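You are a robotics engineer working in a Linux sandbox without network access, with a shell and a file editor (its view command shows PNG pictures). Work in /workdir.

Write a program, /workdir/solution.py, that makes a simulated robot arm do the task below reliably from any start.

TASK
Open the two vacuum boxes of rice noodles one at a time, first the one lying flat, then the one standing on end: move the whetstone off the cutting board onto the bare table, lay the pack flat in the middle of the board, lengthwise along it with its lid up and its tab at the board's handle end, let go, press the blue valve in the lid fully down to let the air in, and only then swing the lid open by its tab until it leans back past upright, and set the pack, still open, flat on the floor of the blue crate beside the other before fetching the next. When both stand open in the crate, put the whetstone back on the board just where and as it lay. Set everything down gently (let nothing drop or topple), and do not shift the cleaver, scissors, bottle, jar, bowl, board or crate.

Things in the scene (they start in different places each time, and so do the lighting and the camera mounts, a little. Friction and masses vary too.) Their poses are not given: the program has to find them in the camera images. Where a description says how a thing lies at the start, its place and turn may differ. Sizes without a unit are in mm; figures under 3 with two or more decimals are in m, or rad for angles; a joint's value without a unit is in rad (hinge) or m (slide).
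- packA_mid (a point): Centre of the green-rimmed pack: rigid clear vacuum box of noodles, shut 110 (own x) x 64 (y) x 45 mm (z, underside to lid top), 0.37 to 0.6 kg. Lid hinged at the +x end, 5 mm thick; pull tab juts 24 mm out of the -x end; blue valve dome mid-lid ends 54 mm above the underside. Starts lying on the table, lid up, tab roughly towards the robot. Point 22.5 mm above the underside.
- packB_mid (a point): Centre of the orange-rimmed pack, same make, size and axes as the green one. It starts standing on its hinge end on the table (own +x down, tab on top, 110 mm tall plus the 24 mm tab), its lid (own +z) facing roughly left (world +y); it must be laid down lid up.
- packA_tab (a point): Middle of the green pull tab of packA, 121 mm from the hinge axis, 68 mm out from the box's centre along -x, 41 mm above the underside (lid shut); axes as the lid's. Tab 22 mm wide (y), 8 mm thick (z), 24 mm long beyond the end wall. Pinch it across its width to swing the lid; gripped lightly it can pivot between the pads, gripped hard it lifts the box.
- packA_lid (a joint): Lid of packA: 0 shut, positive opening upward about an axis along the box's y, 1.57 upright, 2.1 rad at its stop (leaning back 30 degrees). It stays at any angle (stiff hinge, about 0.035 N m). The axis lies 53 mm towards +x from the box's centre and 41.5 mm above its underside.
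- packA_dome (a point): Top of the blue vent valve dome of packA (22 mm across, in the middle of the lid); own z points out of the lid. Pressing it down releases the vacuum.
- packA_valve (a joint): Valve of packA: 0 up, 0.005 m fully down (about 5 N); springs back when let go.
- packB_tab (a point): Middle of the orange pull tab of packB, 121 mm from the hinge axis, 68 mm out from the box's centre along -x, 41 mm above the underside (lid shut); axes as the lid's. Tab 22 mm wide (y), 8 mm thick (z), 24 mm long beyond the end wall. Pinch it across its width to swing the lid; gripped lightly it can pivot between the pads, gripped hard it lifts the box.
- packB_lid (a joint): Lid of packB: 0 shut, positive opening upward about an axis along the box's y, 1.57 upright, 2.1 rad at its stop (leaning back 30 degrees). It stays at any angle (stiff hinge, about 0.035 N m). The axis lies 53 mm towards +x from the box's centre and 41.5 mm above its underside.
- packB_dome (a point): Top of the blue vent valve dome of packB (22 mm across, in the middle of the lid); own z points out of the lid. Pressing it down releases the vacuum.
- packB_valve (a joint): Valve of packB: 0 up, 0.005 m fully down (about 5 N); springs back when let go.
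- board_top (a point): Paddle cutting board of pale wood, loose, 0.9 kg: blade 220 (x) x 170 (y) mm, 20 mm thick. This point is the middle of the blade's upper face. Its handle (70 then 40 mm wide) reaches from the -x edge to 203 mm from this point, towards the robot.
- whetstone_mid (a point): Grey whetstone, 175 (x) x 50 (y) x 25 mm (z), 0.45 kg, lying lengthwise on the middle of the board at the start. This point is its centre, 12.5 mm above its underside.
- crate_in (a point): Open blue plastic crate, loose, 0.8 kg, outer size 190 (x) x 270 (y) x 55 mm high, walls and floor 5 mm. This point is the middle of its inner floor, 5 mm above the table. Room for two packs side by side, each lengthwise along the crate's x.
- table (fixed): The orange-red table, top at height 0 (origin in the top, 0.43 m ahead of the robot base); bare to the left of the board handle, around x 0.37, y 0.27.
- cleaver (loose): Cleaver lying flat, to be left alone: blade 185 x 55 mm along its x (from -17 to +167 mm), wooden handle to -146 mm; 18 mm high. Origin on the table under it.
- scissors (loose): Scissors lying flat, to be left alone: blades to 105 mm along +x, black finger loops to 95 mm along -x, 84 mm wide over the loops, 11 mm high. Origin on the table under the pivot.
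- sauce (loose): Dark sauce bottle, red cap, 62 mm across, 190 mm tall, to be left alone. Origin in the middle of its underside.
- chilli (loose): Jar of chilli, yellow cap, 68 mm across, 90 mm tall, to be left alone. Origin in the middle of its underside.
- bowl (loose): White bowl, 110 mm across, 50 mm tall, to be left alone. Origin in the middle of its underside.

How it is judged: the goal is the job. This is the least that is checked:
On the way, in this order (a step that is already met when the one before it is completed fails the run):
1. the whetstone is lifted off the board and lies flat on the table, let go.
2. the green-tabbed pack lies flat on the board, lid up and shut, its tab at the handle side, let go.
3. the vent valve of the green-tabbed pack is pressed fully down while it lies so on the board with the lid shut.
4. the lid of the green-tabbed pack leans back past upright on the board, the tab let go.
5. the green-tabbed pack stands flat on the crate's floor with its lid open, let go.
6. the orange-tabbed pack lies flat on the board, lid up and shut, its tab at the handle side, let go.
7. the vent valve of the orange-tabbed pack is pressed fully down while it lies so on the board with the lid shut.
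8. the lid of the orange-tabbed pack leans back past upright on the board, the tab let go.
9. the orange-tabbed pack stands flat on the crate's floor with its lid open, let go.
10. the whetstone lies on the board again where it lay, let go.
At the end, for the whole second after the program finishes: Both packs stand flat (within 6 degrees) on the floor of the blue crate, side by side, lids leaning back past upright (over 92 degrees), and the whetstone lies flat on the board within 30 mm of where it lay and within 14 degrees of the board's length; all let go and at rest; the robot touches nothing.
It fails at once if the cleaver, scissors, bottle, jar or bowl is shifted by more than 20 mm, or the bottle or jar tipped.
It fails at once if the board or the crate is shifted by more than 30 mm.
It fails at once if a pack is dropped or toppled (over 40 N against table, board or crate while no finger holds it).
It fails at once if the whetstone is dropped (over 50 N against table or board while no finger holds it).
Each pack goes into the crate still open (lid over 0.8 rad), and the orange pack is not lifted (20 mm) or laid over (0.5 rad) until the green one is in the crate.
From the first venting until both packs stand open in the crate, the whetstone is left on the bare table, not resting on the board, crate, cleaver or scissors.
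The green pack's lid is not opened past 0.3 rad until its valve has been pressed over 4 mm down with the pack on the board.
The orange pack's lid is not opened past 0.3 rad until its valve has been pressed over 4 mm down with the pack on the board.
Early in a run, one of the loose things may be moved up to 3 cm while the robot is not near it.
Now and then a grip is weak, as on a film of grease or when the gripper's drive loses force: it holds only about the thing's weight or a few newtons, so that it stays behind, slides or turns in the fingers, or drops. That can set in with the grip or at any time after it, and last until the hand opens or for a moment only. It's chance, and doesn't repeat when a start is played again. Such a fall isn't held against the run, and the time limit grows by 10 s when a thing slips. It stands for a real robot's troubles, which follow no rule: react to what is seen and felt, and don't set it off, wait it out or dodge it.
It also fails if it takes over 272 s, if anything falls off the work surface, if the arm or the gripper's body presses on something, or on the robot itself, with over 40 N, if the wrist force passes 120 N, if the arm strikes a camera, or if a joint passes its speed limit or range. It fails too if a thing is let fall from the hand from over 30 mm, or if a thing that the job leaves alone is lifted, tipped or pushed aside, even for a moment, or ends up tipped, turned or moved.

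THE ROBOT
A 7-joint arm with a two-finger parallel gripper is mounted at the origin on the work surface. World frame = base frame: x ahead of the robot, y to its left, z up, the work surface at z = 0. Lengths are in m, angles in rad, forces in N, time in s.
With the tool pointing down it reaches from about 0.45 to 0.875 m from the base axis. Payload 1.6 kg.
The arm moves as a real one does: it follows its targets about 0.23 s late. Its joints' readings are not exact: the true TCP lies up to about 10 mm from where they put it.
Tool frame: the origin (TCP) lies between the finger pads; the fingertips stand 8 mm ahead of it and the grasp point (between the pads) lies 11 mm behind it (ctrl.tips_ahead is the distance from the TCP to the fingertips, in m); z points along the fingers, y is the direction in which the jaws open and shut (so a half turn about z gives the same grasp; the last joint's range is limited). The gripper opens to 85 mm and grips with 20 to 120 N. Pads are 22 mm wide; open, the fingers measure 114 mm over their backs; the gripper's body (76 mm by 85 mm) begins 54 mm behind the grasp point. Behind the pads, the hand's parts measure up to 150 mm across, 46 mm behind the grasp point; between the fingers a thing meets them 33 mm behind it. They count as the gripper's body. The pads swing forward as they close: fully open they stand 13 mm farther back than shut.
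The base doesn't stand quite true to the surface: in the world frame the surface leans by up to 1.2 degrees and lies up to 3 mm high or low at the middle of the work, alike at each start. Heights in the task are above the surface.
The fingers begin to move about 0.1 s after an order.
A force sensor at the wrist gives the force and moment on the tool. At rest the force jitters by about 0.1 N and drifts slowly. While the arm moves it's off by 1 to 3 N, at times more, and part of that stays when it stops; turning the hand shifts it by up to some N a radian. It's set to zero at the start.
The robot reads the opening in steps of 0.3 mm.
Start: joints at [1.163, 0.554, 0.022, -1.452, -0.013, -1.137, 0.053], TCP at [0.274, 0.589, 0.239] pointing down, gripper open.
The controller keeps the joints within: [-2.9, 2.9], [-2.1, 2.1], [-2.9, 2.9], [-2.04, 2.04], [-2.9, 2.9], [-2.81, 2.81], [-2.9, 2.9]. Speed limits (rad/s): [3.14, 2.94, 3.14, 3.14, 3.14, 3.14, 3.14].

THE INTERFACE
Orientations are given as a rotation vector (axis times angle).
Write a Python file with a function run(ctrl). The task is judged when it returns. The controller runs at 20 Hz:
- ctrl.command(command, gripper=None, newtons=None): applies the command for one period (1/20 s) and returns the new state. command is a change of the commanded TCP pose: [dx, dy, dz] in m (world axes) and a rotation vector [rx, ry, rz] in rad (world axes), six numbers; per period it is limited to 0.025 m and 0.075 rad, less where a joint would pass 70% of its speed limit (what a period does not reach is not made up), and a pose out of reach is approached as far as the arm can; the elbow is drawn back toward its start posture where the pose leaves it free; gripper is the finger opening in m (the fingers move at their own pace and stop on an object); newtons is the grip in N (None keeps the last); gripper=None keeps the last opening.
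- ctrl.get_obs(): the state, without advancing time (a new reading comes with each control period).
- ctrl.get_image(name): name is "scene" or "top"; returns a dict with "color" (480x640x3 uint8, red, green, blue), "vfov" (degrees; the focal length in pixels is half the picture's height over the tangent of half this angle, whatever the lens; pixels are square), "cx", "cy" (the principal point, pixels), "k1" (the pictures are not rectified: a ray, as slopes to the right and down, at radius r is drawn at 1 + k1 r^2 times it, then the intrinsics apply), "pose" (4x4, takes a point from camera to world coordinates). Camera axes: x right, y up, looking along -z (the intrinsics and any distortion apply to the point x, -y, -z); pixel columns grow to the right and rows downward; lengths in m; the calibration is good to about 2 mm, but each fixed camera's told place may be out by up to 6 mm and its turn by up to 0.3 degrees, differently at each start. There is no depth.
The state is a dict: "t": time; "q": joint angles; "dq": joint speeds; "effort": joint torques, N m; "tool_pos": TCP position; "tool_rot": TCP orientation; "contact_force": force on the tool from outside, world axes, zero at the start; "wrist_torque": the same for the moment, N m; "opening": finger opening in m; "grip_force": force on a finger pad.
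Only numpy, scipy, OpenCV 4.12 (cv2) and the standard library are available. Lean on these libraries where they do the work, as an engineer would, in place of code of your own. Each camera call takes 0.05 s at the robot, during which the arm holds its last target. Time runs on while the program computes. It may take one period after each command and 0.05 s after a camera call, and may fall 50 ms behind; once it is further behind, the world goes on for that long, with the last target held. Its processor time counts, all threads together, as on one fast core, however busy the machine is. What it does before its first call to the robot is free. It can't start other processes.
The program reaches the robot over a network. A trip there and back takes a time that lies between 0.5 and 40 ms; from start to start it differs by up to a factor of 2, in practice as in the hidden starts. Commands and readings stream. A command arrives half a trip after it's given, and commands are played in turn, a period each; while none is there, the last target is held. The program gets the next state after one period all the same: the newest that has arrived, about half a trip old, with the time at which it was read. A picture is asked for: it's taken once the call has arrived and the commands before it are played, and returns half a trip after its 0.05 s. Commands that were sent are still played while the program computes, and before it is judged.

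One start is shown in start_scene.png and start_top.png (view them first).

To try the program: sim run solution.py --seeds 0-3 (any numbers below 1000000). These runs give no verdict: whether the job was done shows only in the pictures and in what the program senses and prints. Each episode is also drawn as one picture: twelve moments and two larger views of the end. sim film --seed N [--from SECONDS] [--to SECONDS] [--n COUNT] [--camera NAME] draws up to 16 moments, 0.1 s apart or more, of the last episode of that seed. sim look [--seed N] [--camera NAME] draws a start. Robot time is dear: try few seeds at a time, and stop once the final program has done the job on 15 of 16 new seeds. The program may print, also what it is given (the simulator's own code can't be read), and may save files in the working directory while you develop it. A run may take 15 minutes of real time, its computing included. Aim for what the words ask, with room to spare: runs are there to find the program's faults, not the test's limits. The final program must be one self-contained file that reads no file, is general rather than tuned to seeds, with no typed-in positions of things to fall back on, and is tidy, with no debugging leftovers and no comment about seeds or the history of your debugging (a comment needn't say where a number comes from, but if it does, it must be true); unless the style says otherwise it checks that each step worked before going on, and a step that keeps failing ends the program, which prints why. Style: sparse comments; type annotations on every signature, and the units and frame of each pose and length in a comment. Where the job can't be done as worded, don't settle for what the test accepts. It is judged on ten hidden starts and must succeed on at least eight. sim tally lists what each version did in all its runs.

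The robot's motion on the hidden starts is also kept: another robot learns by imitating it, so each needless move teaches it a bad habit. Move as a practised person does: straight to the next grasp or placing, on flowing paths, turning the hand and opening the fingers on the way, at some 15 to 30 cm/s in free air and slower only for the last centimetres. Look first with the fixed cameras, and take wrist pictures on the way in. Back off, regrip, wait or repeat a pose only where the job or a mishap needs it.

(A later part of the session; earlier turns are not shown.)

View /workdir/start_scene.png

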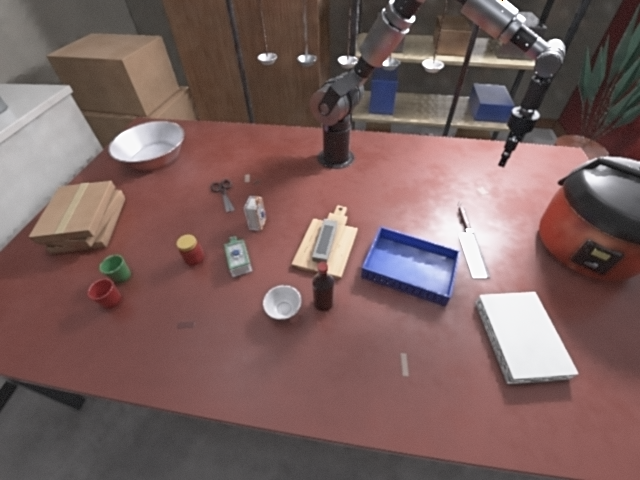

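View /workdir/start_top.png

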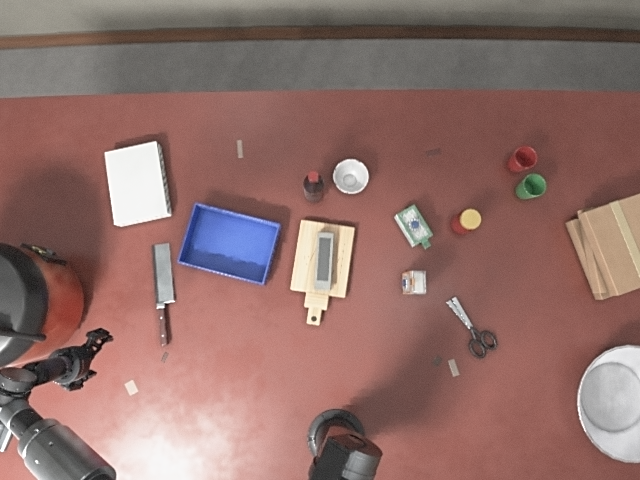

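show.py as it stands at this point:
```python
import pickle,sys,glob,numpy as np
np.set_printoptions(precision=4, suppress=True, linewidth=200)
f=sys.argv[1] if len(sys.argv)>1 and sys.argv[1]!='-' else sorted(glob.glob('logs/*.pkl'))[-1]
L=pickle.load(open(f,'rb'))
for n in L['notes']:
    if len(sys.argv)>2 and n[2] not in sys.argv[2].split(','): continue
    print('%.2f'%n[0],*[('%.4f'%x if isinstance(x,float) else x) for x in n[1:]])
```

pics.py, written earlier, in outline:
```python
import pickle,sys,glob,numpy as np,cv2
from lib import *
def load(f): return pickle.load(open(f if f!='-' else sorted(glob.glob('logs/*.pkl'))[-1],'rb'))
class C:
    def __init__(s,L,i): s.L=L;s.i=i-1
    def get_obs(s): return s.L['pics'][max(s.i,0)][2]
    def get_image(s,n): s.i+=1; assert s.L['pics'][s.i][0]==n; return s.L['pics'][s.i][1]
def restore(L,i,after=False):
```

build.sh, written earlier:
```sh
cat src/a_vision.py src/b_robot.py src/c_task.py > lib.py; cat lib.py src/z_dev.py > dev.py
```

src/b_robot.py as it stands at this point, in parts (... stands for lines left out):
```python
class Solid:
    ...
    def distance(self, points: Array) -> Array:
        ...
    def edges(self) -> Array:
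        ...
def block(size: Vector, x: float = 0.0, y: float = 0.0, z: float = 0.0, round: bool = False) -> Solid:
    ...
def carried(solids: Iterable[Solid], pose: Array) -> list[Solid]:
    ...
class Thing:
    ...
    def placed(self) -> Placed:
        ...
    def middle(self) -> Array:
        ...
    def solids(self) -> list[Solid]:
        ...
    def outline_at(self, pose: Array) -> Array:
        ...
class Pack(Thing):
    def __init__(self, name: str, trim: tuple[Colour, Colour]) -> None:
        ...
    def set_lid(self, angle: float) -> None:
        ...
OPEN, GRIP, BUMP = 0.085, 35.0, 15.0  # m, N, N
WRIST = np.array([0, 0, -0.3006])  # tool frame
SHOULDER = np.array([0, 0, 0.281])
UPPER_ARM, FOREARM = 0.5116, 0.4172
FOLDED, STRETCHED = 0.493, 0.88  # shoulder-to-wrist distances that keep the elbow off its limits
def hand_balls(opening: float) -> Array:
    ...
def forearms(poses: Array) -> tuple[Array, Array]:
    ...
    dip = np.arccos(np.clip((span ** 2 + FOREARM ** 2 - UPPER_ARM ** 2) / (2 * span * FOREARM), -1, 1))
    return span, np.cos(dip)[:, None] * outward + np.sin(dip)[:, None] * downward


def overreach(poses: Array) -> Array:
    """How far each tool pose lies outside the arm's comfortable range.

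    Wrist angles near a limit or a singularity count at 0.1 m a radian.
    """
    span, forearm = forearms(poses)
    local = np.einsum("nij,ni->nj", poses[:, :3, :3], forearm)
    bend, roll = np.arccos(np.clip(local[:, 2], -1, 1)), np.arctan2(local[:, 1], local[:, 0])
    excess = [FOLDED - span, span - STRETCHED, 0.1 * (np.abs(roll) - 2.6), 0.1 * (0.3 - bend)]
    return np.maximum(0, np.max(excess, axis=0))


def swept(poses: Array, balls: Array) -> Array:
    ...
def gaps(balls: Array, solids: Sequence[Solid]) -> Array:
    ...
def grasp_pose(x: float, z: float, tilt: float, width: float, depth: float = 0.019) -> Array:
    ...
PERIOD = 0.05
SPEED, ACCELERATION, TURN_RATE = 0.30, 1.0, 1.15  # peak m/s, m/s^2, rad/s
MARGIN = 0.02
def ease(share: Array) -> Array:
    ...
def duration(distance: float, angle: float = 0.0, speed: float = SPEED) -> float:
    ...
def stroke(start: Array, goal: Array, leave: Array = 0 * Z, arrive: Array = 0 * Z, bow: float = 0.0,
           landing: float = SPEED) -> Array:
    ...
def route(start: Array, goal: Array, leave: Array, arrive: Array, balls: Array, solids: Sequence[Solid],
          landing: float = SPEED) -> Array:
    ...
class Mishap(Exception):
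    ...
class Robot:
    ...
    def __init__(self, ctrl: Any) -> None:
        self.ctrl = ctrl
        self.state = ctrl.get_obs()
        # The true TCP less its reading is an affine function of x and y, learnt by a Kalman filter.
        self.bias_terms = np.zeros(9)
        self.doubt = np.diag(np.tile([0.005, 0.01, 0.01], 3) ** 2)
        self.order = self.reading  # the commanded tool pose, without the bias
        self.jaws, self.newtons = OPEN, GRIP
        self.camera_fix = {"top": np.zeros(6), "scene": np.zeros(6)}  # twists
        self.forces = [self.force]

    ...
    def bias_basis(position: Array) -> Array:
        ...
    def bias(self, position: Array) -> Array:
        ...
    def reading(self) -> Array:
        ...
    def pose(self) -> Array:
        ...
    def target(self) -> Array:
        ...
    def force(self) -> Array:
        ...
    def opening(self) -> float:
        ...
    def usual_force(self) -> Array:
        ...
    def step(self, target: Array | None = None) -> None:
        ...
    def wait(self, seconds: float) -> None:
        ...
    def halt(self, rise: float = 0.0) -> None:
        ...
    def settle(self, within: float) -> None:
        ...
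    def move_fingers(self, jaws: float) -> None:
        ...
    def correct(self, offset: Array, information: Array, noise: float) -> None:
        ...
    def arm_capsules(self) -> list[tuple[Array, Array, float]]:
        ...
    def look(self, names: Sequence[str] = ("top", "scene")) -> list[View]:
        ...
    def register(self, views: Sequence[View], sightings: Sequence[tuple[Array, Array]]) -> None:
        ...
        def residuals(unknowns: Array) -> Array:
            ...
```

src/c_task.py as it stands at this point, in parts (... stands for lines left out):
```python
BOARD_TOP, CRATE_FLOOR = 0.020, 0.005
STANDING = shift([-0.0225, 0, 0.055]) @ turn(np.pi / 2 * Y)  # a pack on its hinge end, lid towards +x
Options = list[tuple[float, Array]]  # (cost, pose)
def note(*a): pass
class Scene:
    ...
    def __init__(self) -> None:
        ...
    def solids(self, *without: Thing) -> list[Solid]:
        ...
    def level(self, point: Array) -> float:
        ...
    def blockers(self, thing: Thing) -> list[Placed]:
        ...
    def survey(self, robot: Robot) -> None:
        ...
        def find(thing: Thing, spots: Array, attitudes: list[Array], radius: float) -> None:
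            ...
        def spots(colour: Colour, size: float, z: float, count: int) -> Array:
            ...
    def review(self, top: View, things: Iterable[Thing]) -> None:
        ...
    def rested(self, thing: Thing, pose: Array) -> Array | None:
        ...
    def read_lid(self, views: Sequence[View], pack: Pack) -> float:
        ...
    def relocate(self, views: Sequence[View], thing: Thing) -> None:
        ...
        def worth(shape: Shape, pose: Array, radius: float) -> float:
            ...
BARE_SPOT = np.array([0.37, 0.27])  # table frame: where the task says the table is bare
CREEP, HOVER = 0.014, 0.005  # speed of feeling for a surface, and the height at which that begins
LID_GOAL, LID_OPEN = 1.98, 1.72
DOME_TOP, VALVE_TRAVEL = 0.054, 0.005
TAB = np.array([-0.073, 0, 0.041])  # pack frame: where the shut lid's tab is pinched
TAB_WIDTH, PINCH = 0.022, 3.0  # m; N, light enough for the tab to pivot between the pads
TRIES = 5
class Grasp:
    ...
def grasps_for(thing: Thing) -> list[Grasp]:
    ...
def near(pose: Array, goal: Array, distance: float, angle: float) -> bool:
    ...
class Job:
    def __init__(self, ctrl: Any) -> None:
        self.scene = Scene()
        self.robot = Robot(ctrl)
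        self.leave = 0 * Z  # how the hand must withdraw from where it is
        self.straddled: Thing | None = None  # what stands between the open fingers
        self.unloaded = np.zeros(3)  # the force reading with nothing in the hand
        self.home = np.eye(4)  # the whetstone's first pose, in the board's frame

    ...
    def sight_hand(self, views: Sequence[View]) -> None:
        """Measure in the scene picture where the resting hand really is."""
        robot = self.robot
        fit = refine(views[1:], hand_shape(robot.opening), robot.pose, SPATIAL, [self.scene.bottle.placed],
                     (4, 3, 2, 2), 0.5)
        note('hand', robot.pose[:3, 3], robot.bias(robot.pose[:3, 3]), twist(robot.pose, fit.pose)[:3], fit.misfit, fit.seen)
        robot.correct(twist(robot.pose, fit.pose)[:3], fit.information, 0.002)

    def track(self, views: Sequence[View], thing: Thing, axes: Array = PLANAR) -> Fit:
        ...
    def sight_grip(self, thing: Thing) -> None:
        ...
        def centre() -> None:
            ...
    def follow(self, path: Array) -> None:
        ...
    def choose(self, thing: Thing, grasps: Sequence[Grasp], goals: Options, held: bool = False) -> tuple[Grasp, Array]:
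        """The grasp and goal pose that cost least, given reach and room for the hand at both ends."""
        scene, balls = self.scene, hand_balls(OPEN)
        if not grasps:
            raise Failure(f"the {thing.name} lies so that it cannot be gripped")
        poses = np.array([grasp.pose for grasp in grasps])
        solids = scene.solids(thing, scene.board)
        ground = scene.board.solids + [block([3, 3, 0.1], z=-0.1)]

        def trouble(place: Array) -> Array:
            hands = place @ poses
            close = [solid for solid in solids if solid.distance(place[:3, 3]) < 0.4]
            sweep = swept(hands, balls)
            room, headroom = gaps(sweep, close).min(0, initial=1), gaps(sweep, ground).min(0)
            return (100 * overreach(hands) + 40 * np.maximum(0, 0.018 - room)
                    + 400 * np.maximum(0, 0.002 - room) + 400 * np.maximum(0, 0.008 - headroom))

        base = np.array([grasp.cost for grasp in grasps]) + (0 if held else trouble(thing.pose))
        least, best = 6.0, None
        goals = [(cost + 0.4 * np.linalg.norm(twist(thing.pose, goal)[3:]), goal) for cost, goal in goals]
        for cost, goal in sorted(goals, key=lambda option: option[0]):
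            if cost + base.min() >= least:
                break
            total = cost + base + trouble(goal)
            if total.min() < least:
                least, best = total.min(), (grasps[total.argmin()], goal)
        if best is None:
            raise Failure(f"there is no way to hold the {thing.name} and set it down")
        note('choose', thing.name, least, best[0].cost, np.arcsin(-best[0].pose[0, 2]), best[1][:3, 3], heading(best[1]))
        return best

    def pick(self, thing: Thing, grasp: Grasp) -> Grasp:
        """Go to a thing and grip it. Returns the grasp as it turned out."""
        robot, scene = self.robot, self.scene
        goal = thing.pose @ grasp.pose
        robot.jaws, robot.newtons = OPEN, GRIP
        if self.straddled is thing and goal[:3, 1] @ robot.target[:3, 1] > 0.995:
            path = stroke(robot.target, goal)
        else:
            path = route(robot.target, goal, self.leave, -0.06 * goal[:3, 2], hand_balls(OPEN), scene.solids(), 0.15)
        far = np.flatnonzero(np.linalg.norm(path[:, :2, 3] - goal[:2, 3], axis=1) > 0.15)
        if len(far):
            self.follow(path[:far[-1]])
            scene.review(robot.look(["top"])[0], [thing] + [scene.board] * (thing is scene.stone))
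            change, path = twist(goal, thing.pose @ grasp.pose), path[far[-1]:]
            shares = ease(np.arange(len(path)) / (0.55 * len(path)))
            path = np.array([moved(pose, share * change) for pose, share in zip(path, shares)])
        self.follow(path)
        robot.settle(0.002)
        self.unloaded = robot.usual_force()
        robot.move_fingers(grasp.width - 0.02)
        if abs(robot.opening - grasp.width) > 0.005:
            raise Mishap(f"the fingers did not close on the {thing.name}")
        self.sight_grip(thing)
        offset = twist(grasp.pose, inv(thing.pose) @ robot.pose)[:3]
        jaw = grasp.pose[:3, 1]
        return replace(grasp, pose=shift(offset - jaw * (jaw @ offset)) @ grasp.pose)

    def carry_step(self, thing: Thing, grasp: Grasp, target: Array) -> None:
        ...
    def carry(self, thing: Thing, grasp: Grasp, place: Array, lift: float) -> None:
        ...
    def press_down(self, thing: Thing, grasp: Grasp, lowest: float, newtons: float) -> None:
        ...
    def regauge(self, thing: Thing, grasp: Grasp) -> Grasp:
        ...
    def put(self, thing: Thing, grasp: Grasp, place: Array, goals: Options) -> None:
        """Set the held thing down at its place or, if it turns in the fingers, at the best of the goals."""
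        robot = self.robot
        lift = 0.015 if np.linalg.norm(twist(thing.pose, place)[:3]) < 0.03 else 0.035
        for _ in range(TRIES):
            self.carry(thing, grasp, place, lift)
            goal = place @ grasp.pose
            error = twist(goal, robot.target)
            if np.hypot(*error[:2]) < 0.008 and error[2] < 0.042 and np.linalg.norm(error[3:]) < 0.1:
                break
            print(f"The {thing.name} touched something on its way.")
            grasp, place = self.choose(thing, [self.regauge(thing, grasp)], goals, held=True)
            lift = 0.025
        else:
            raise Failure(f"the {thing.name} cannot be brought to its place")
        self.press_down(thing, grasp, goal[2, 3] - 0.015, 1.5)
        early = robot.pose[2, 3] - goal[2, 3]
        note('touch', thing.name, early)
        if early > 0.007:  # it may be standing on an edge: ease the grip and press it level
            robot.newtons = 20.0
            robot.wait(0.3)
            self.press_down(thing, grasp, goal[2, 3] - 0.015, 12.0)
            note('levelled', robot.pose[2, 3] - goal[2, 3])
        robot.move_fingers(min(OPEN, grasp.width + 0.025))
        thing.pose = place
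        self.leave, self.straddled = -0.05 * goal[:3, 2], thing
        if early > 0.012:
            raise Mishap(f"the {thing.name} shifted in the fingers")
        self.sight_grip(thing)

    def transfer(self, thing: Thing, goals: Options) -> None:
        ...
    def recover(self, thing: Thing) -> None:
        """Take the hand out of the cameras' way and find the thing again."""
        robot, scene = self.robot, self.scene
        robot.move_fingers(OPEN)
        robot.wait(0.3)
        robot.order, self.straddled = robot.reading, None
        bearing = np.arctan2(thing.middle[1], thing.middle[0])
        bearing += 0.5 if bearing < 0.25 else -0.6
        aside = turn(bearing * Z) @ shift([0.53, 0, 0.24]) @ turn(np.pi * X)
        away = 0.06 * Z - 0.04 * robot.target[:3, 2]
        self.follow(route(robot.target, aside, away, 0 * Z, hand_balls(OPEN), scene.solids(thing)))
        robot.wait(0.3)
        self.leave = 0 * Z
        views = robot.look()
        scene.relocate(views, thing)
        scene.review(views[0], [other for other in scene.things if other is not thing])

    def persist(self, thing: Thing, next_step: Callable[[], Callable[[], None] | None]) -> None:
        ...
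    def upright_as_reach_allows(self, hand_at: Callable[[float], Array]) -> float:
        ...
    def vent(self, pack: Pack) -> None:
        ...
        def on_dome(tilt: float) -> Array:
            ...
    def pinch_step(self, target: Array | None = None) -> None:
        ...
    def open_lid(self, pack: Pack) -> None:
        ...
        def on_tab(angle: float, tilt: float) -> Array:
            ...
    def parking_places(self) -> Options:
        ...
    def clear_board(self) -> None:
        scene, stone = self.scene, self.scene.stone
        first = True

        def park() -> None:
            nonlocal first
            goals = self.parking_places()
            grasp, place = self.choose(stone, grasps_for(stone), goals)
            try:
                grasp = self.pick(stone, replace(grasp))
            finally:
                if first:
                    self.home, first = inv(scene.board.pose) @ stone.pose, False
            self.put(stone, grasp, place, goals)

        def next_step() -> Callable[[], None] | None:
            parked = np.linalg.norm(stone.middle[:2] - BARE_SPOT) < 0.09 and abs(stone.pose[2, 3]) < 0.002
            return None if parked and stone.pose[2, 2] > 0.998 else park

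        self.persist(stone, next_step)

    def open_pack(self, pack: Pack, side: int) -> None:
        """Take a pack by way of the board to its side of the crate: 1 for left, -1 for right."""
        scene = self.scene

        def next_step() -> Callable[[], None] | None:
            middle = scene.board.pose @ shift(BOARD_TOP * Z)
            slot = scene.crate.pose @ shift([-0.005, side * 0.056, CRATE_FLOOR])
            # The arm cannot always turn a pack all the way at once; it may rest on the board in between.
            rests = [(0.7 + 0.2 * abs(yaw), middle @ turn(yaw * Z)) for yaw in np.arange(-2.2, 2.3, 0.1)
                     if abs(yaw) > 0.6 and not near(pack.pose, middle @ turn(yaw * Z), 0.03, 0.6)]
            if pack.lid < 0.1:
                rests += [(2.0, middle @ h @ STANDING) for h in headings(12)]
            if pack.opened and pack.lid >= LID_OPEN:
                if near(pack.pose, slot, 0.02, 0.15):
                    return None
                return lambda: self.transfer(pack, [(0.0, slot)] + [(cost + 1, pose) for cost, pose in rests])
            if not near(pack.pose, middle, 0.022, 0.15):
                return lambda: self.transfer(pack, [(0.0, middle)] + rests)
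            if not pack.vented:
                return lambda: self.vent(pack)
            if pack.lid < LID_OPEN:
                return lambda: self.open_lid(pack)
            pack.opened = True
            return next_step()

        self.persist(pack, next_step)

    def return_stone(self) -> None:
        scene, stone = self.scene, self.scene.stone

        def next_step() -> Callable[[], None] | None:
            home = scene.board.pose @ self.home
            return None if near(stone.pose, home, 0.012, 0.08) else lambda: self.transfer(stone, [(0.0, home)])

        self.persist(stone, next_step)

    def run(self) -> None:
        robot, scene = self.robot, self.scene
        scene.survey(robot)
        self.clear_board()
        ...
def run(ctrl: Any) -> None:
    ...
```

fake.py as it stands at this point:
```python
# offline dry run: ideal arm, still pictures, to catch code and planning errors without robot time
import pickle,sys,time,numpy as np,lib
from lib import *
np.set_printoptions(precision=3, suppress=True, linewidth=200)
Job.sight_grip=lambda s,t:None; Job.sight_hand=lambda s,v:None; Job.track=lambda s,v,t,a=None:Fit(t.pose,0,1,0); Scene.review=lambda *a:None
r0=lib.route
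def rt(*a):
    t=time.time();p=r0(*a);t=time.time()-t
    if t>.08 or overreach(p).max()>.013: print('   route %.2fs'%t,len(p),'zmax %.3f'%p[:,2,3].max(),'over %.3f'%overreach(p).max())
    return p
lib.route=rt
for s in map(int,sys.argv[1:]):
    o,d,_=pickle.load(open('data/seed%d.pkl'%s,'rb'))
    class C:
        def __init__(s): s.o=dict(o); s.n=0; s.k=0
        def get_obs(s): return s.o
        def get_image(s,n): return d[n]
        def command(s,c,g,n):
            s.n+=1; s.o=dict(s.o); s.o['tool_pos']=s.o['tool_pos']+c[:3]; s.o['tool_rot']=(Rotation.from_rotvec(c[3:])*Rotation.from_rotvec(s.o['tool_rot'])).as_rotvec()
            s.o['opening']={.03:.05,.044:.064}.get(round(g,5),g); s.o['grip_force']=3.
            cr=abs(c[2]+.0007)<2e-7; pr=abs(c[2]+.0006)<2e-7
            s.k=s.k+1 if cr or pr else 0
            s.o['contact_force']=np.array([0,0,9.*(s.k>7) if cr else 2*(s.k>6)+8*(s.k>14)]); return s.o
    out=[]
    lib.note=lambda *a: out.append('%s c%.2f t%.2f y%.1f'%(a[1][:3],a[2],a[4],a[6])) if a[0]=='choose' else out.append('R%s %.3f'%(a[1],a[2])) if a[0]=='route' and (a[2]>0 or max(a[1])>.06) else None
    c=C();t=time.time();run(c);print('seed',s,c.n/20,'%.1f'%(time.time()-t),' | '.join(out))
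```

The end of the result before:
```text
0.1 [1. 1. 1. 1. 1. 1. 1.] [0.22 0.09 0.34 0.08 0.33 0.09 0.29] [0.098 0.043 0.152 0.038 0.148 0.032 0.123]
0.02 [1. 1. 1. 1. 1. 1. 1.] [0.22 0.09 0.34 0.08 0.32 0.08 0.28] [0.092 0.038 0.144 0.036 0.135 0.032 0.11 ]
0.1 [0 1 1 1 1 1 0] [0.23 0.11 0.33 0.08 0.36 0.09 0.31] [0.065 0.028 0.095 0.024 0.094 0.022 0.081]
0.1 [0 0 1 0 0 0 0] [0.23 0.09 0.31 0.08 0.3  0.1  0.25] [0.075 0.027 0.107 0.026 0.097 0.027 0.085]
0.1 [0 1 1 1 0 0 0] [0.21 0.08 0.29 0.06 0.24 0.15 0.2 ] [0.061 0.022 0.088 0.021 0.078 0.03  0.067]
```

```bash
cd /workdir; python3 - <<'E'
s=open('src/b_robot.py').read()
s=s.replace("0.1 * (np.abs(roll) - 2.6), 0.1 * (0.3 - bend)","0.15 * (np.abs(roll) - 2.88), 0.15 * (0.3 - bend)").replace("count at 0.1 m a radian","count at 0.15 m a radian")
open('src/b_robot.py','w').write(s)
s=open('src/c_task.py').read()
a=s.index("            rests = [(0.7");b=s.index("            if pack.opened and")
s=s[:a]+'''            rests = [(0.7 + 0.2 * abs(yaw), middle @ turn(yaw * Z)) for yaw in np.arange(-2.2, 2.3, 0.1)]
            rests += [(3.0, middle @ h @ STANDING) for h in headings(12) if pack.lid < 0.1]
            rests = [(cost, pose) for cost, pose in rests
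                     if not near(pose, middle, 0.03, 0.6) and not near(pose, pack.pose, 0.03, 0.6)]
'''+s[b:]
s=s.replace("least, best = 6.0, None","least, best = 7.0, None")
open('src/c_task.py','w').write(s)
s=open('fake.py').read()
s=s.replace("import pickle,sys,time,numpy as np,lib","import pickle,sys,time,numpy as np,lib,ik")
s=s.replace("s.n=0; s.k=0","s.n=0; s.k=0; s.Q=[ik.Q0]; s.e=0")
s=s.replace("            cr=abs(","            q,e=ik.ik(s.Q[-1],shift(s.o['tool_pos'])@turn(s.o['tool_rot']),.1,np.array([0,1,1,1,0,0,0]));s.Q.append(q);s.e=max(s.e,np.abs(e).max())\n            cr=abs(")
s=s.replace("' | '.join(out))","' | '.join(o for o in out if o[0] in 'oR'),np.abs(c.Q).max(0)[3:].round(2),(np.abs(np.diff(c.Q,axis=0)).max()*20).round(2),'%.4f'%c.e)")
open('fake.py','w').write(s)
E
sh build.sh; OMP_NUM_THREADS=1 python3 fake.py $(seq 0 15)
```

```text
seed 0 51.0 2.0 ora c1.80 t-0.50 y1.2 | ora c0.64 t-0.00 y-0.4 | ora c0.14 t-0.00 y-0.2 [2.04 1.02 1.26 2.23] 1.89 0.0000
seed 1 50.35 1.9 ora c1.59 t-0.80 y1.4 | ora c0.52 t-0.00 y0.1 | ora c0.05 t-0.00 y0.0 [2.02 1.06 1.14 2.58] 1.43 0.0000
seed 2 52.55 2.0 ora c2.64 t-1.55 y1.7 | ora c0.76 t-0.00 y-0.2 | ora c0.05 t-0.00 y-0.2 [2.04 0.94 1.71 2.74] 1.89 0.0000
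seed 3 54.7 2.1 ora c1.71 t-0.88 y1.3 | ora c0.79 t0.32 y-0.2 | ora c0.14 t0.08 y-0.1 [2.04 1.08 1.14 2.7 ] 1.78 0.0000
seed 4 51.7 2.0 ora c1.65 t-0.80 y1.4 | ora c0.64 t-0.00 y-0.2 | ora c0.12 t-0.00 y-0.1 [2.02 0.95 1.14 2.59] 1.45 0.0000
seed 5 51.3 2.1 ora c1.90 t-1.25 y1.4 | ora c0.64 t-0.00 y-0.2 | ora c0.05 t-0.00 y-0.2 [2.04 1.12 1.33 2.76] 1.47 0.0000
seed 6 52.05 2.1 ora c1.73 t-0.95 y1.3 | ora c0.60 t-0.00 y-0.2 | ora c0.12 t-0.00 y0.0 [2.04 1.04 1.14 2.73] 1.45 0.0000
Stopped: there is no clear way for the hand.
seed 7 32.75 1.8 ora c1.97 t-1.33 y1.7 | ora c2.24 t-0.24 y-2.4 | R(0.02, 0.16, -0.06) 0.021 [2.04 0.84 1.53 2.76] 0.98 0.0000
seed 8 51.0 2.0 ora c1.63 t-0.80 y1.5 | ora c0.79 t0.32 y-0.0 | ora c0.13 t0.08 y-0.1 [2.04 0.92 1.15 2.66] 1.54 0.0000
seed 9 52.15 2.0 ora c1.81 t-1.18 y1.5 | ora c0.56 t-0.00 y0.1 | ora c0.06 t-0.00 y0.0 [2.04 0.99 1.31 2.77] 1.19 0.0000
seed 10 51.3 2.0 ora c1.66 t-0.80 y1.3 | ora c0.60 t-0.00 y-0.2 | ora c0.09 t-0.00 y-0.1 [2.01 1.31 1.14 2.56] 1.57 0.0000
seed 11 51.85 2.1 ora c1.67 t-0.80 y1.4 | ora c0.68 t-0.00 y-0.3 | ora c0.25 t-0.00 y0.2 [2.02 1.22 1.14 2.6 ] 1.48 0.0000
seed 12 52.35 2.1 ora c1.66 t-0.80 y1.2 | ora c0.64 t-0.00 y-0.4 | ora c0.24 t-0.00 y0.1 [2.03 1.01 1.14 2.6 ] 1.55 0.0000
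seed 13 51.25 2.1 ora c1.60 t-0.80 y1.1 | ora c0.52 t-0.00 y-0.2 | ora c0.06 t-0.00 y-0.3 [2.03 1.11 1.16 2.55] 1.73 0.0000
seed 14 51.05 2.1 ora c1.59 t-0.80 y1.4 | ora c0.52 t-0.00 y0.1 | ora c0.10 t-0.00 y-0.1 [2.01 0.97 1.15 2.56] 1.48 0.0000
seed 15 51.7 2.0 ora c1.69 t-0.80 y1.3 | ora c0.64 t-0.00 y-0.3 | ora c0.08 t-0.00 y-0.2 [2.   1.35 1.14 2.56] 1.58 0.0000
```

```bash
cd /workdir; python3 - <<'E'
s=open('src/c_task.py').read()
a=s.index("            # The arm cannot always");b=s.index("            if pack.opened and")
s=s[:a]+'''            rests = self.resting_places(pack)
'''+s[b:]
s=s.replace("    def open_pack(",'''    def resting_places(self, pack: Pack) -> Options:
        """Poses on the board for a change of grip, for when the arm cannot turn a pack all the way at once."""
        middle = self.scene.board.pose @ shift(BOARD_TOP * Z)
        spot = middle @ shift(np.clip(0.52 - middle[0, 3], 0, 0.045) * X)
        detour = 2.0 if pack.pose[2, 2] > 0.9 else 0.7
        rests = [(detour + 0.2 * abs(yaw), spot @ turn(yaw * Z)) for yaw in np.arange(-2.2, 2.3, 0.1) if abs(yaw) > 0.6]
        rests += [(3.0, spot @ h @ STANDING) for h in headings(12) if pack.lid < 0.1]
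        return [(cost, pose) for cost, pose in rests if not near(pose, pack.pose, 0.04, 0.6)]

    def open_pack(''')
s=s.replace("""        lift = 0.015 if np.linalg.norm(twist(thing.pose, place)[:3]) < 0.03 else 0.035
""","""        hop = twist(thing.pose, place)[:3]
        lift = 0.015 if np.hypot(*hop[:2]) < 0.06 and abs(hop[2]) < 0.003 else 0.035
""")
s=s.replace("[(0.0, slot)] + [(cost + 1, pose) for cost, pose in rests]","[(0.0, slot)] + rests")
open('src/c_task.py','w').write(s)
E
sh build.sh; OMP_NUM_THREADS=1 python3 fake.py 2 3 7 8; sim run dev.py --seeds 1-2
```

```text
seed 2 52.55 2.0 ora c2.64 t-1.55 y1.7 | ora c0.76 t-0.00 y-0.2 | ora c0.05 t-0.00 y-0.2 [2.04 0.94 1.72 2.73] 1.89 0.0000
seed 3 54.0 2.1 ora c1.70 t-0.88 y1.1 | ora c0.57 t0.08 y-0.2 | ora c0.14 t0.08 y-0.1 [2.04 1.1  1.14 2.66] 1.78 0.0000
seed 7 53.6 2.1 ora c2.04 t-1.33 y2.0 | ora c0.93 t0.08 y-0.2 | ora c0.29 t0.08 y0.2 [2.04 0.66 1.75 2.66] 1.07 0.0000
seed 8 50.3 2.0 ora c1.61 t-0.80 y1.4 | ora c0.61 t0.08 y-0.0 | ora c0.13 t0.08 y-0.1 [2.04 0.97 1.15 2.57] 1.5 0.0000
seed 1: ran (68.78 s, 1.82 s of it while the program computed)
  peaks (forces smoothed over 0.04 s; joint_speed as a share of its limit): {'wrist_N': 31.74, 'joint_speed': 0.45}
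  printed:
    log /workdir/logs/1799230495_9730.pkl t 67.45
seed 2: ran (70.58 s, 1.72 s of it while the program computed)
  peaks (forces smoothed over 0.04 s; joint_speed as a share of its limit): {'wrist_N': 27.11, 'joint_speed': 0.48}
  printed:
    log /workdir/logs/1799230500_9731.pkl t 69.2583
seed 1 drawn, picture: /workdir/pics/film_21_1.png
seed 2 drawn, picture: /workdir/pics/film_21_2.png
2 run
```

```bash
cd /workdir; python3 show.py logs/*_9730.pkl hand,track,touch,pressed,review,contact,mishap,levelled; echo; python3 show.py logs/*_9731.pkl hand,track,touch,pressed,review,contact,mishap,levelled;  python3 show.py logs/*_9730.pkl swing | awk 'NR%3==1'
```

View /workdir/pics/film_21_2.png

```text
5.42 5 hand [ 0.4971 -0.0066  0.0356] [0. 0. 0.] [-0.0085 -0.0021 -0.0066] 0.2519 0.7364
5.42 5 track whetstone [0.0006 0.0005 0.    ] 0.0338 0.5441 [0.0027 0.0046] 0.5603
5.42 5 review green pack [-0.0095 -0.0179] [-0.009  -0.0185 -0.0023] 0.3042 0.1635
8.47 5 touch whetstone 0.0003
8.82 7 hand [0.3855 0.2699 0.0144] [-0.0033 -0.0009 -0.0017] [-0.0047  0.0035 -0.0081] 0.2332 0.7888
8.82 7 track whetstone [0.0036 0.0016 0.    ] 0.1169 0.6583 [0.0009 0.0014] 0.6986
13.43 10 hand [ 0.4458 -0.2898  0.0158] [-0.0042 -0.0023 -0.0022] [-0.0068 -0.0036 -0.0043] 0.2058 0.8016
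13.43 10 track green pack [0.0001 0.0016 0.    ] 0.0682 0.2513 [0.0021 0.0038] 0.3069
16.55 10 touch green pack -0.0034
16.85 12 hand [ 0.5041 -0.0047  0.0318] [-0.0054 -0.0004 -0.0041] [-0.0074 -0.0025 -0.007 ] 0.2522 0.7756
16.85 12 track green pack [0.0024 0.0003 0.    ] 0.0596 0.5939 [0.0019 0.0026] 0.3666
20.18 12 pressed 0.0058 -0.0108 [-5.7424  2.1376 24.2261] [ 0.4039  0.9501 -0.0061]
20.18 14 hand [ 0.5115 -0.0044  0.0764] [-0.0035 -0.0004 -0.0002] [-0.0097 -0.0024 -0.0101] 0.1828 0.7831
20.18 14 track green pack [-0.0029 -0.0002  0.    ] 0.0555 0.6167 [0.0032] 0.2863
27.54 16 hand [ 0.5082 -0.0047  0.0357] [-0.0041 -0.0006 -0.0003] [-0.0091 -0.0024 -0.0117] 0.3103 0.7831
27.54 16 track green pack [-0.0001 -0.001   0.    ] 0.0602 0.5220 [0.0027 0.0027] 0.3724
31.58 16 touch green pack -0.0048
31.88 18 hand [0.6432 0.2822 0.0161] [-0.0033  0.0008 -0.0006] [-0.0072  0.0014 -0.0095] 0.2859 0.7692
31.88 18 track green pack [ 0.0015 -0.0019  0.    ] 0.2083 0.5694 [0.0008 0.0008] 0.4184
35.98 21 hand [ 0.6074 -0.2524  0.0798] [-0.005  -0.0035  0.0017] [-0.0046  0.0031 -0.0053] 0.2793 0.6823
35.98 21 track orange pack [ 0.0046 -0.0009  0.    ] 0.0911 0.4991 [0.0015 0.0009] 0.4042
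35.98 21 review bottle [-0.006   0.0002] [-0.0017  0.0002 -0.0027] 0.1855 0.1814
39.50 21 touch orange pack 0.0047
39.80 23 hand [ 0.5127 -0.0272  0.0441] [-0.0036 -0.0006 -0.0003] [-0.0074 -0.0035 -0.0119] 0.2539 0.9246
39.80 23 track orange pack [ 0.003  -0.0002  0.    ] 0.0836 0.8289 [0.0012 0.0014] 0.7660
41.91 25 hand [ 0.5211 -0.004   0.0358] [-0.0028 -0.0007 -0.0005] [-0.0068 -0.0023 -0.0022] 0.3108 0.7146
41.91 25 track orange pack [ 0.006  -0.0019  0.    ] 0.0831 0.5224 [0.0031 0.0026] 0.2652
44.70 25 touch orange pack 0.0002
45.00 27 hand [ 0.5062 -0.0048  0.0369] [-0.0026 -0.0007 -0.0005] [-0.0087 -0.0019 -0.0085] 0.2420 0.7807
45.00 27 track orange pack [0.0028 0.0016 0.    ] 0.0552 0.6215 [0.0021 0.0024] 0.2975
45.00 27 review bottle [-0.006   0.0002] [-0.0021  0.0002  0.0005] 0.1938 0.1896
47.92 27 pressed 0.0059 -0.0060 [-6.2173  3.1587 27.3633] [0.6467 1.0647 0.0037]
47.92 29 hand [ 0.5088 -0.0046  0.0764] [-0.0026 -0.0007 -0.0002] [-0.0101 -0.0022 -0.0094] 0.1902 0.7673
47.92 29 track orange pack [0.0004 0.     0.    ] 0.0571 0.6344 [0.0031] 0.2174
55.23 31 hand [ 0.5092 -0.0046  0.0357] [-0.0029 -0.0007 -0.0002] [-0.0064 -0.0015 -0.0081] 0.2987 0.7827
55.23 31 track orange pack [-0.0009 -0.0001  0.    ] 0.0623 0.5133 [0.0028 0.0026] 0.3030
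58.84 31 touch orange pack -0.0046
59.14 33 hand [0.648  0.1703 0.0164] [-0.0033 -0.0011 -0.0009] [ 0.0046 -0.0028  0.0066] 0.3583 0.7447
59.14 33 track orange pack [ 0.0022 -0.0001  0.    ] 0.1622 0.5829 [0.001  0.0015] 0.2114
59.14 33 review bottle [-0.006   0.0002] [-0.0014  0.0002  0.0003] 0.1902 0.1868
62.38 36 hand [0.3926 0.2729 0.0156] [-0.003   0.0016 -0.0019] [-0.0001  0.0005 -0.0033] 0.2076 0.7835
62.38 36 track whetstone [0.0002 0.0008 0.    ] 0.1306 0.5297 [0.001  0.0015] 0.8185
65.83 36 touch whetstone 0.0020
66.18 38 hand [ 0.4976 -0.0074  0.0371] [-0.0028 -0.0007 -0.0003] [-0.0073 -0.0022 -0.0073] 0.2428 0.7637
66.18 38 track whetstone [-0.0016 -0.      0.    ] 0.0374 0.6413 [0.0023 0.0048] 0.5627

5.22 5 hand [0.5193 0.0362 0.0364] [0. 0. 0.] [-0.014  -0.0051 -0.0143] 0.3909 0.7007
5.22 5 track whetstone [0.0003 0.0039 0.    ] 0.0797 0.4710 [0.0023 0.0029] 0.4021
5.22 5 review orange pack [0.0085 0.027 ] [ 0.0092  0.0272 -0.0125] 0.3584 0.1517
8.86 5 touch whetstone 0.0014
9.21 7 hand [0.3463 0.3112 0.0143] [-0.0034 -0.0019 -0.0039] [-0.0083  0.0065 -0.008 ] 0.4445 0.7502
9.21 7 track whetstone [0.0014 0.003  0.    ] 0.1426 0.6297 [0.0009 0.0013] 0.8907
13.82 10 hand [ 0.5941 -0.202   0.0155] [-0.004  -0.0041 -0.004 ] [-0.0104 -0.0058 -0.0066] 0.4016 0.7431
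13.82 10 track green pack [0.0011 0.0035 0.    ] 0.0877 0.4188 [0.002  0.0022] 0.1982
16.48 10 touch green pack -0.0004
16.78 12 hand [0.5119 0.0318 0.0356] [-0.0053 -0.0004 -0.0047] [-0.0134 -0.0051 -0.0165] 0.4193 0.8150
16.78 12 track green pack [ 0.0031 -0.0003  0.    ] 0.0908 0.5569 [0.0022 0.0027] 0.2455
20.24 12 pressed 0.0058 -0.0127 [-5.1874  1.4021 22.9681] [0.3518 0.948  0.0113]
20.24 14 hand [0.5201 0.0299 0.0762] [-0.0029 -0.0011 -0.0001] [-0.0069 -0.0022 -0.0088] 0.4325 0.7772
20.24 14 track green pack [-0.0031  0.0006  0.    ] 0.0655 0.6389 [0.0033] 0.2651
27.50 16 hand [0.5171 0.0303 0.0357] [-0.0028 -0.0012 -0.0003] [-0.0081 -0.0035 -0.0118] 0.4230 0.8150
27.50 16 track green pack [-0.0021 -0.0004  0.    ] 0.0974 0.4703 [0.0028 0.003 ] 0.2342
31.54 16 touch green pack -0.0047
31.84 18 hand [0.5962 0.3407 0.0161] [-0.0015  0.0011 -0.0012] [-0.0087  0.0023 -0.0085] 0.4512 0.7708
31.84 18 track green pack [ 0.0024 -0.0009  0.    ] 0.2242 0.5837 [0.0008 0.0008] 0.4080
36.40 21 hand [ 0.4369 -0.1939  0.0747] [-0.0028 -0.003   0.0009] [-0.0054 -0.0015  0.0061] 0.3901 0.7151
36.40 21 track orange pack [-0.0005 -0.0009  0.    ] 0.0983 0.4543 [0.0036 0.0019] 0.1847
40.02 21 touch orange pack 0.0025
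40.32 23 hand [0.523  0.0095 0.0525] [-0.0038 -0.0017 -0.0002] [-0.0002  0.0009 -0.0059] 0.3285 0.8845
40.32 23 track orange pack [ 0.0044 -0.0046  0.    ] 0.1045 0.9264 [0.0011 0.0013] 0.8480
43.31 25 hand [0.5225 0.0246 0.0357] [-0.0019 -0.0015 -0.0002] [-0.0034 -0.0018  0.0094] 0.4309 0.6710
43.31 25 track orange pack [0.0053 0.0049 0.    ] 0.0933 0.6062 [0.0029 0.0025] 0.1948
46.97 25 touch orange pack -0.0001
47.27 27 hand [0.5101 0.0319 0.0367] [-0.0017 -0.0014 -0.0001] [-0.0091 -0.0017 -0.0105] 0.4575 0.8004
47.27 27 track orange pack [0.0083 0.0003 0.    ] 0.1097 0.6106 [0.0019 0.0025] 0.1923
50.12 27 pressed 0.0058 -0.0061 [-6.0959  1.1023 20.1297] [ 0.2857  1.153  -0.0009]
50.12 29 hand [0.5208 0.0297 0.0767] [-0.0016 -0.0015  0.0003] [-0.0117 -0.0027 -0.0134] 0.4446 0.7767
50.12 29 track orange pack [ 0.0023 -0.0005  0.    ] 0.0817 0.6695 [0.0032] 0.1708
57.23 31 hand [0.5234 0.0293 0.0358] [-0.0017 -0.0015  0.0002] [-0.0075 -0.0024 -0.0094] 0.4369 0.7937
57.23 31 track orange pack [-0.0028  0.0014  0.    ] 0.1383 0.4744 [0.0032 0.0037] 0.1342
60.73 31 touch orange pack -0.0041
61.02 33 hand [0.5751 0.2306 0.017 ] [-0.0015 -0.0001 -0.0015] [-0.0034 -0.0005 -0.0006] 0.4827 0.7530
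61.02 33 track orange pack [-0.001  -0.0002  0.    ] 0.2173 0.5602 [0.0009 0.0011] 0.2284
63.95 36 hand [0.3501 0.3157 0.0166] [-0.0013  0.003  -0.0023] [-0.0038 -0.     -0.0033] 0.4079 0.7434
63.95 36 track whetstone [-0.0001  0.0012  0.    ] 0.1178 0.5177 [0.001  0.0014] 0.8501
67.65 36 touch whetstone 0.0014
68.00 38 hand [0.5184 0.0338 0.0381] [-0.0019 -0.0015  0.0001] [-0.0153 -0.0046 -0.0175] 0.4031 0.7204
68.00 38 track whetstone [-0.0001  0.0013  0.    ] 0.1084 0.5498 [0.0023 0.0032] 0.4300
21.99 14 swing 0.0226 0.0227 0.0000 [-0.8099 -0.1094  0.1863]
22.14 14 swing 0.0222 0.0224 0.0000 [-0.6618  0.1431 -0.034 ]
22.29 14 swing 0.0219 0.0222 0.3378 [-0.6721 -0.7805  0.6061]
22.44 14 swing 0.0217 0.0219 4.9122 [-0.5559 -0.4606  1.198 ]
22.59 14 swing 0.0218 0.0219 5.7055 [-0.7831 -0.447   1.3726]
22.74 14 swing 0.0219 0.0219 5.1196 [ 0.9986 -0.3787 -1.066 ]
22.89 14 swing 0.0219 0.0219 3.3142 [ 0.3029  1.37   -1.0084]
23.04 14 swing 0.0219 0.0219 2.4152 [-1.3575  0.9574 -1.0656]
23.19 14 swing 0.0219 0.0219 2.2820 [-1.0145  0.8334 -0.6937]
23.34 14 swing 0.0219 0.0219 2.2116 [-2.115   0.8528 -0.5258]
23.49 14 swing 0.0218 0.0219 2.4767 [-0.9211  0.0797 -1.283 ]
23.64 14 swing 0.0218 0.0219 2.7294 [-1.4905  0.8931 -1.199 ]
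23.79 14 swing 0.0218 0.0219 2.7862 [-0.4614  0.2146 -1.0189]
23.94 14 swing 0.0218 0.0219 2.7446 [-0.2518  0.8027 -1.3874]
24.09 14 swing 0.0218 0.0219 2.7878 [-1.2637  1.0878 -0.8787]
24.24 14 swing 0.0218 0.0219 2.8485 [-1.0122  0.3816 -0.556 ]
24.39 14 swing 0.0218 0.0219 3.0040 [-1.4082  0.3935  0.7359]
24.54 14 swing 0.0218 0.0219 3.1826 [-0.2198  0.8455  1.7509]
24.69 14 swing 0.0218 0.0219 3.2528 [-0.3653  1.3047  1.7529]
24.84 14 swing 0.0218 0.0219 3.2400 [-0.6399  0.9566  1.5576]
49.73 29 swing 0.0226 0.0227 0.3786 [-0.7277  0.4521  0.5717]
49.88 29 swing 0.0222 0.0224 0.5012 [-0.6574  0.5637  0.827 ]
50.03 29 swing 0.0219 0.0222 0.4945 [-0.4943  0.8441  0.8919]
50.18 29 swing 0.0217 0.0219 5.2526 [-0.7086  1.308   1.7258]
50.33 29 swing 0.0218 0.0219 5.8968 [-0.5366  1.2325  1.6737]
50.48 29 swing 0.0219 0.0219 5.4656 [ 0.6602  0.7093 -0.6871]
50.63 29 swing 0.0220 0.0219 3.8805 [-0.6478  1.1325 -0.6646]
50.78 29 swing 0.0220 0.0219 2.5840 [-1.8574  0.0958 -0.1847]
50.93 29 swing 0.0219 0.0219 2.2074 [-1.1988  0.2936  0.2163]
51.08 29 swing 0.0219 0.0219 1.9232 [-0.9638 -0.2583 -0.7429]
51.23 29 swing 0.0219 0.0219 1.6148 [-0.8649 -0.2472 -1.2345]
51.38 29 swing 0.0219 0.0219 2.1824 [-0.37    0.0481 -0.8005]
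51.53 29 swing 0.0218 0.0219 2.6137 [ 0.2283 -1.3451 -1.2659]
51.68 29 swing 0.0218 0.0219 2.7114 [ 0.0153 -0.5478 -2.1558]
51.83 29 swing 0.0218 0.0219 2.7794 [-0.9436 -0.673  -0.2598]
51.98 29 swing 0.0218 0.0219 2.8376 [-1.1155 -0.5016 -0.6302]
52.13 29 swing 0.0218 0.0219 3.0443 [-1.1152 -0.9596  1.2475]
52.28 29 swing 0.0218 0.0219 3.1670 [-0.7187 -0.3066  2.1984]
52.43 29 swing 0.0218 0.0219 3.1921 [-0.7764  0.0872  1.5842]
52.58 29 swing 0.0218 0.0219 3.1584 [-0.9326 -0.6784  0.9539]
```

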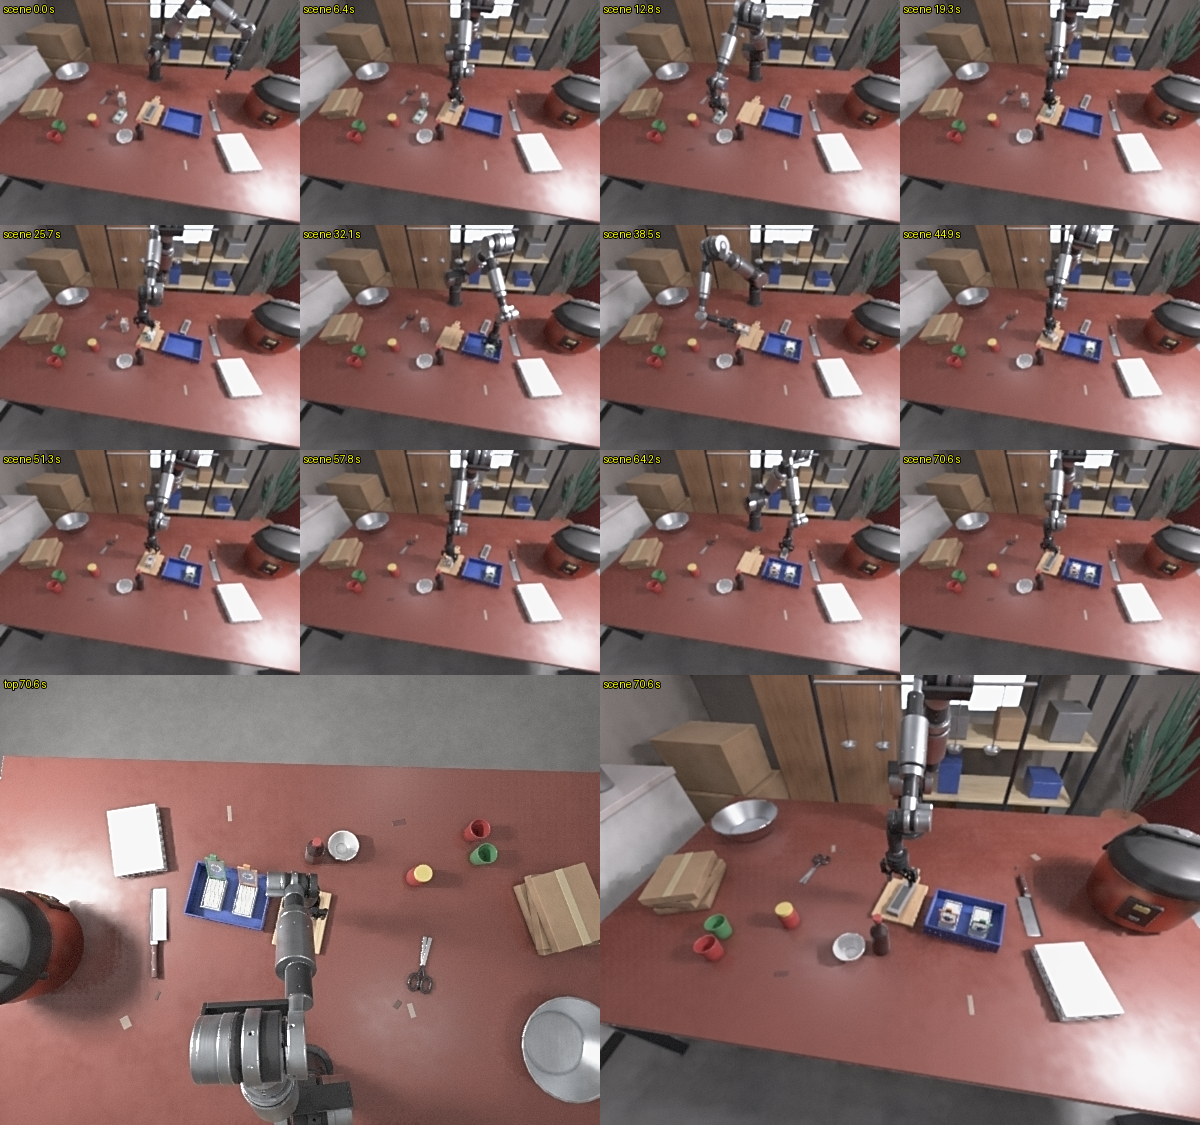

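```bash
cd /workdir; python3 - <<'E'
s=open('src/c_task.py').read()
s=s.replace("""        fit = refine(views[1:], hand_shape(robot.opening), robot.pose, SPATIAL, [self.scene.bottle.placed],
                     (4, 3, 2, 2), 0.5)
""","""        sight = robot.pose[:3, 3] - views[1].pose[:3, 3]
        across = np.linalg.svd(sight[None])[2][1:]
        fit = refine(views[1:], hand_shape(robot.opening), robot.pose, np.c_[across, 0 * across],
                     [self.scene.bottle.placed], (4, 3, 2, 2), 0.5)
""").replace("[:3], fit.information, 0.002)","[:3], across.T @ fit.information @ across, 0.002)")
s=s.replace("""        robot.order, self.straddled = robot.reading, None
""","""        self.sight_hand(robot.look())
        self.straddled = None
""")
a=s.index("        first = True\n");b=s.index("        self.persist(stone, next_step)")
s=s[:a]+'''
        def next_step() -> Callable[[], None] | None:
            on_table = abs(stone.pose[2, 3]) < 0.002 and stone.pose[2, 2] > 0.998
            if on_table and np.linalg.norm(stone.middle[:2] - BARE_SPOT) < 0.09:
                return None
            return lambda: self.transfer(stone, self.parking_places())

'''+s[b:]
s=s.replace("self.home = np.eye(4)  #","self.home: Array | None = None  #")
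s=s.replace("""        self.follow(path)
        robot.settle(0.002)
""","""        if thing is scene.stone and self.home is None:
            self.home = inv(scene.board.pose) @ thing.pose
        self.follow(path)
        robot.settle(0.002)
""").replace("home, 0.012, 0.08","home, 0.016, 0.08")
open('src/c_task.py','w').write(s)
s=open('src/b_robot.py').read()
s=s.replace("np.diag(np.tile([0.005, 0.01, 0.01], 3) ** 2)","np.diag(np.kron([1, 1, 0.5], [0.005, 0.01, 0.01]) ** 2)")
open('src/b_robot.py','w').write(s)
s=open('src/a_vision.py').read()
s=s.replace("SLIDE, PLANAR, SPATIAL = FREE[:2], FREE[[0, 1, 5]], FREE[:3]","SLIDE, PLANAR = FREE[:2], FREE[[0, 1, 5]]")
open('src/a_vision.py','w').write(s)
E
sh build.sh; cat > t6.py <<'E'
from pics import *
import time
np.set_printoptions(precision=2,suppress=True,linewidth=200)
for f in sys.argv[1:]:
    L=load(f)
    for n in L['notes']:
        if n[2]=='track' and 'pack' in n[3]:
            j,V=restore(L,n[1]-2);p=j.scene.green if 'green' in n[3] else j.scene.orange
            if p.pose[2,2]<.9: continue
            A=np.arange(0,2.11,.15);t=time.time()
            M=[v.masking([(hand_shape(j.robot.opening),j.robot.pose),j.scene.bottle.placed],1) for v in V]
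            s=np.array([score(M,pack_shape(p.trim,a),p.pose) for a in A])
            if p.lid: print(n[1],n[3],p.lid,A[s.argmax()].round(2),s,round(time.time()-t,2))
E
python3 t6.py logs/*_973?.pkl; sim run dev.py --seeds 3-6
```

```text
16 green pack 1.98 1.95 [0.17 0.15 0.14 0.14 0.13 0.13 0.13 0.13 0.13 0.14 0.15 0.16 0.23 0.35 0.23] 0.09
18 green pack 1.98 1.95 [0.09 0.06 0.02 0.02 0.06 0.09 0.08 0.09 0.11 0.13 0.15 0.15 0.17 0.34 0.26] 0.1
31 orange pack 1.98 1.95 [0.11 0.1  0.09 0.09 0.08 0.08 0.08 0.08 0.07 0.07 0.09 0.11 0.16 0.27 0.16] 0.09
33 orange pack 1.98 1.95 [0.13 0.11 0.1  0.1  0.11 0.11 0.11 0.1  0.1  0.1  0.1  0.1  0.09 0.2  0.14] 0.09
16 green pack 1.98 1.95 [0.1  0.1  0.09 0.09 0.08 0.08 0.08 0.08 0.09 0.1  0.11 0.11 0.18 0.27 0.16] 0.1
18 green pack 1.98 1.95 [0.11 0.1  0.1  0.1  0.1  0.11 0.11 0.11 0.11 0.16 0.18 0.14 0.19 0.36 0.28] 0.11
31 orange pack 1.98 1.95 [0.07 0.06 0.05 0.05 0.05 0.05 0.05 0.05 0.05 0.06 0.06 0.07 0.17 0.18 0.  ] 0.1
33 orange pack 1.98 1.95 [0.05 0.04 0.04 0.04 0.05 0.06 0.05 0.05 0.05 0.06 0.08 0.08 0.17 0.21 0.03] 0.11
seed 3: ran (70.73 s, 1.86 s of it while the program computed)
  peaks (forces smoothed over 0.04 s; joint_speed as a share of its limit): {'wrist_N': 28.03, 'joint_speed': 0.45}
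  printed:
    log /workdir/logs/1799230639_15354.pkl t 69.4083
seed 4: ran (67.96 s, 1.8 s of it while the program computed)
  peaks (forces smoothed over 0.04 s; joint_speed as a share of its limit): {'wrist_N': 27.69, 'joint_speed': 0.46}
  printed:
    log /workdir/logs/1799230637_15355.pkl t 66.5917
seed 5: ran (68.93 s, 1.85 s of it while the program computed)
  peaks (forces smoothed over 0.04 s; joint_speed as a share of its limit): {'wrist_N': 32.91, 'joint_speed': 0.38}
  printed:
    log /workdir/logs/1799230639_15358.pkl t 67.6083
seed 6: ran (82.06 s, 7.98 s of it while the program computed)
  peaks (forces smoothed over 0.04 s; joint_speed as a share of its limit): {'wrist_N': 32.59, 'joint_speed': 0.44}
  printed:
    Looking again: the green pack slipped out of the fingers.
    log /workdir/logs/1799230672_15356.pkl t 80.7333
seed 3 drawn, picture: /workdir/pics/film_25_3.png
seed 4 drawn, picture: /workdir/pics/film_25_4.png
seed 5 drawn, picture: /workdir/pics/film_25_5.png
seed 6 drawn, picture: /workdir/pics/film_25_6.png
4 run
```

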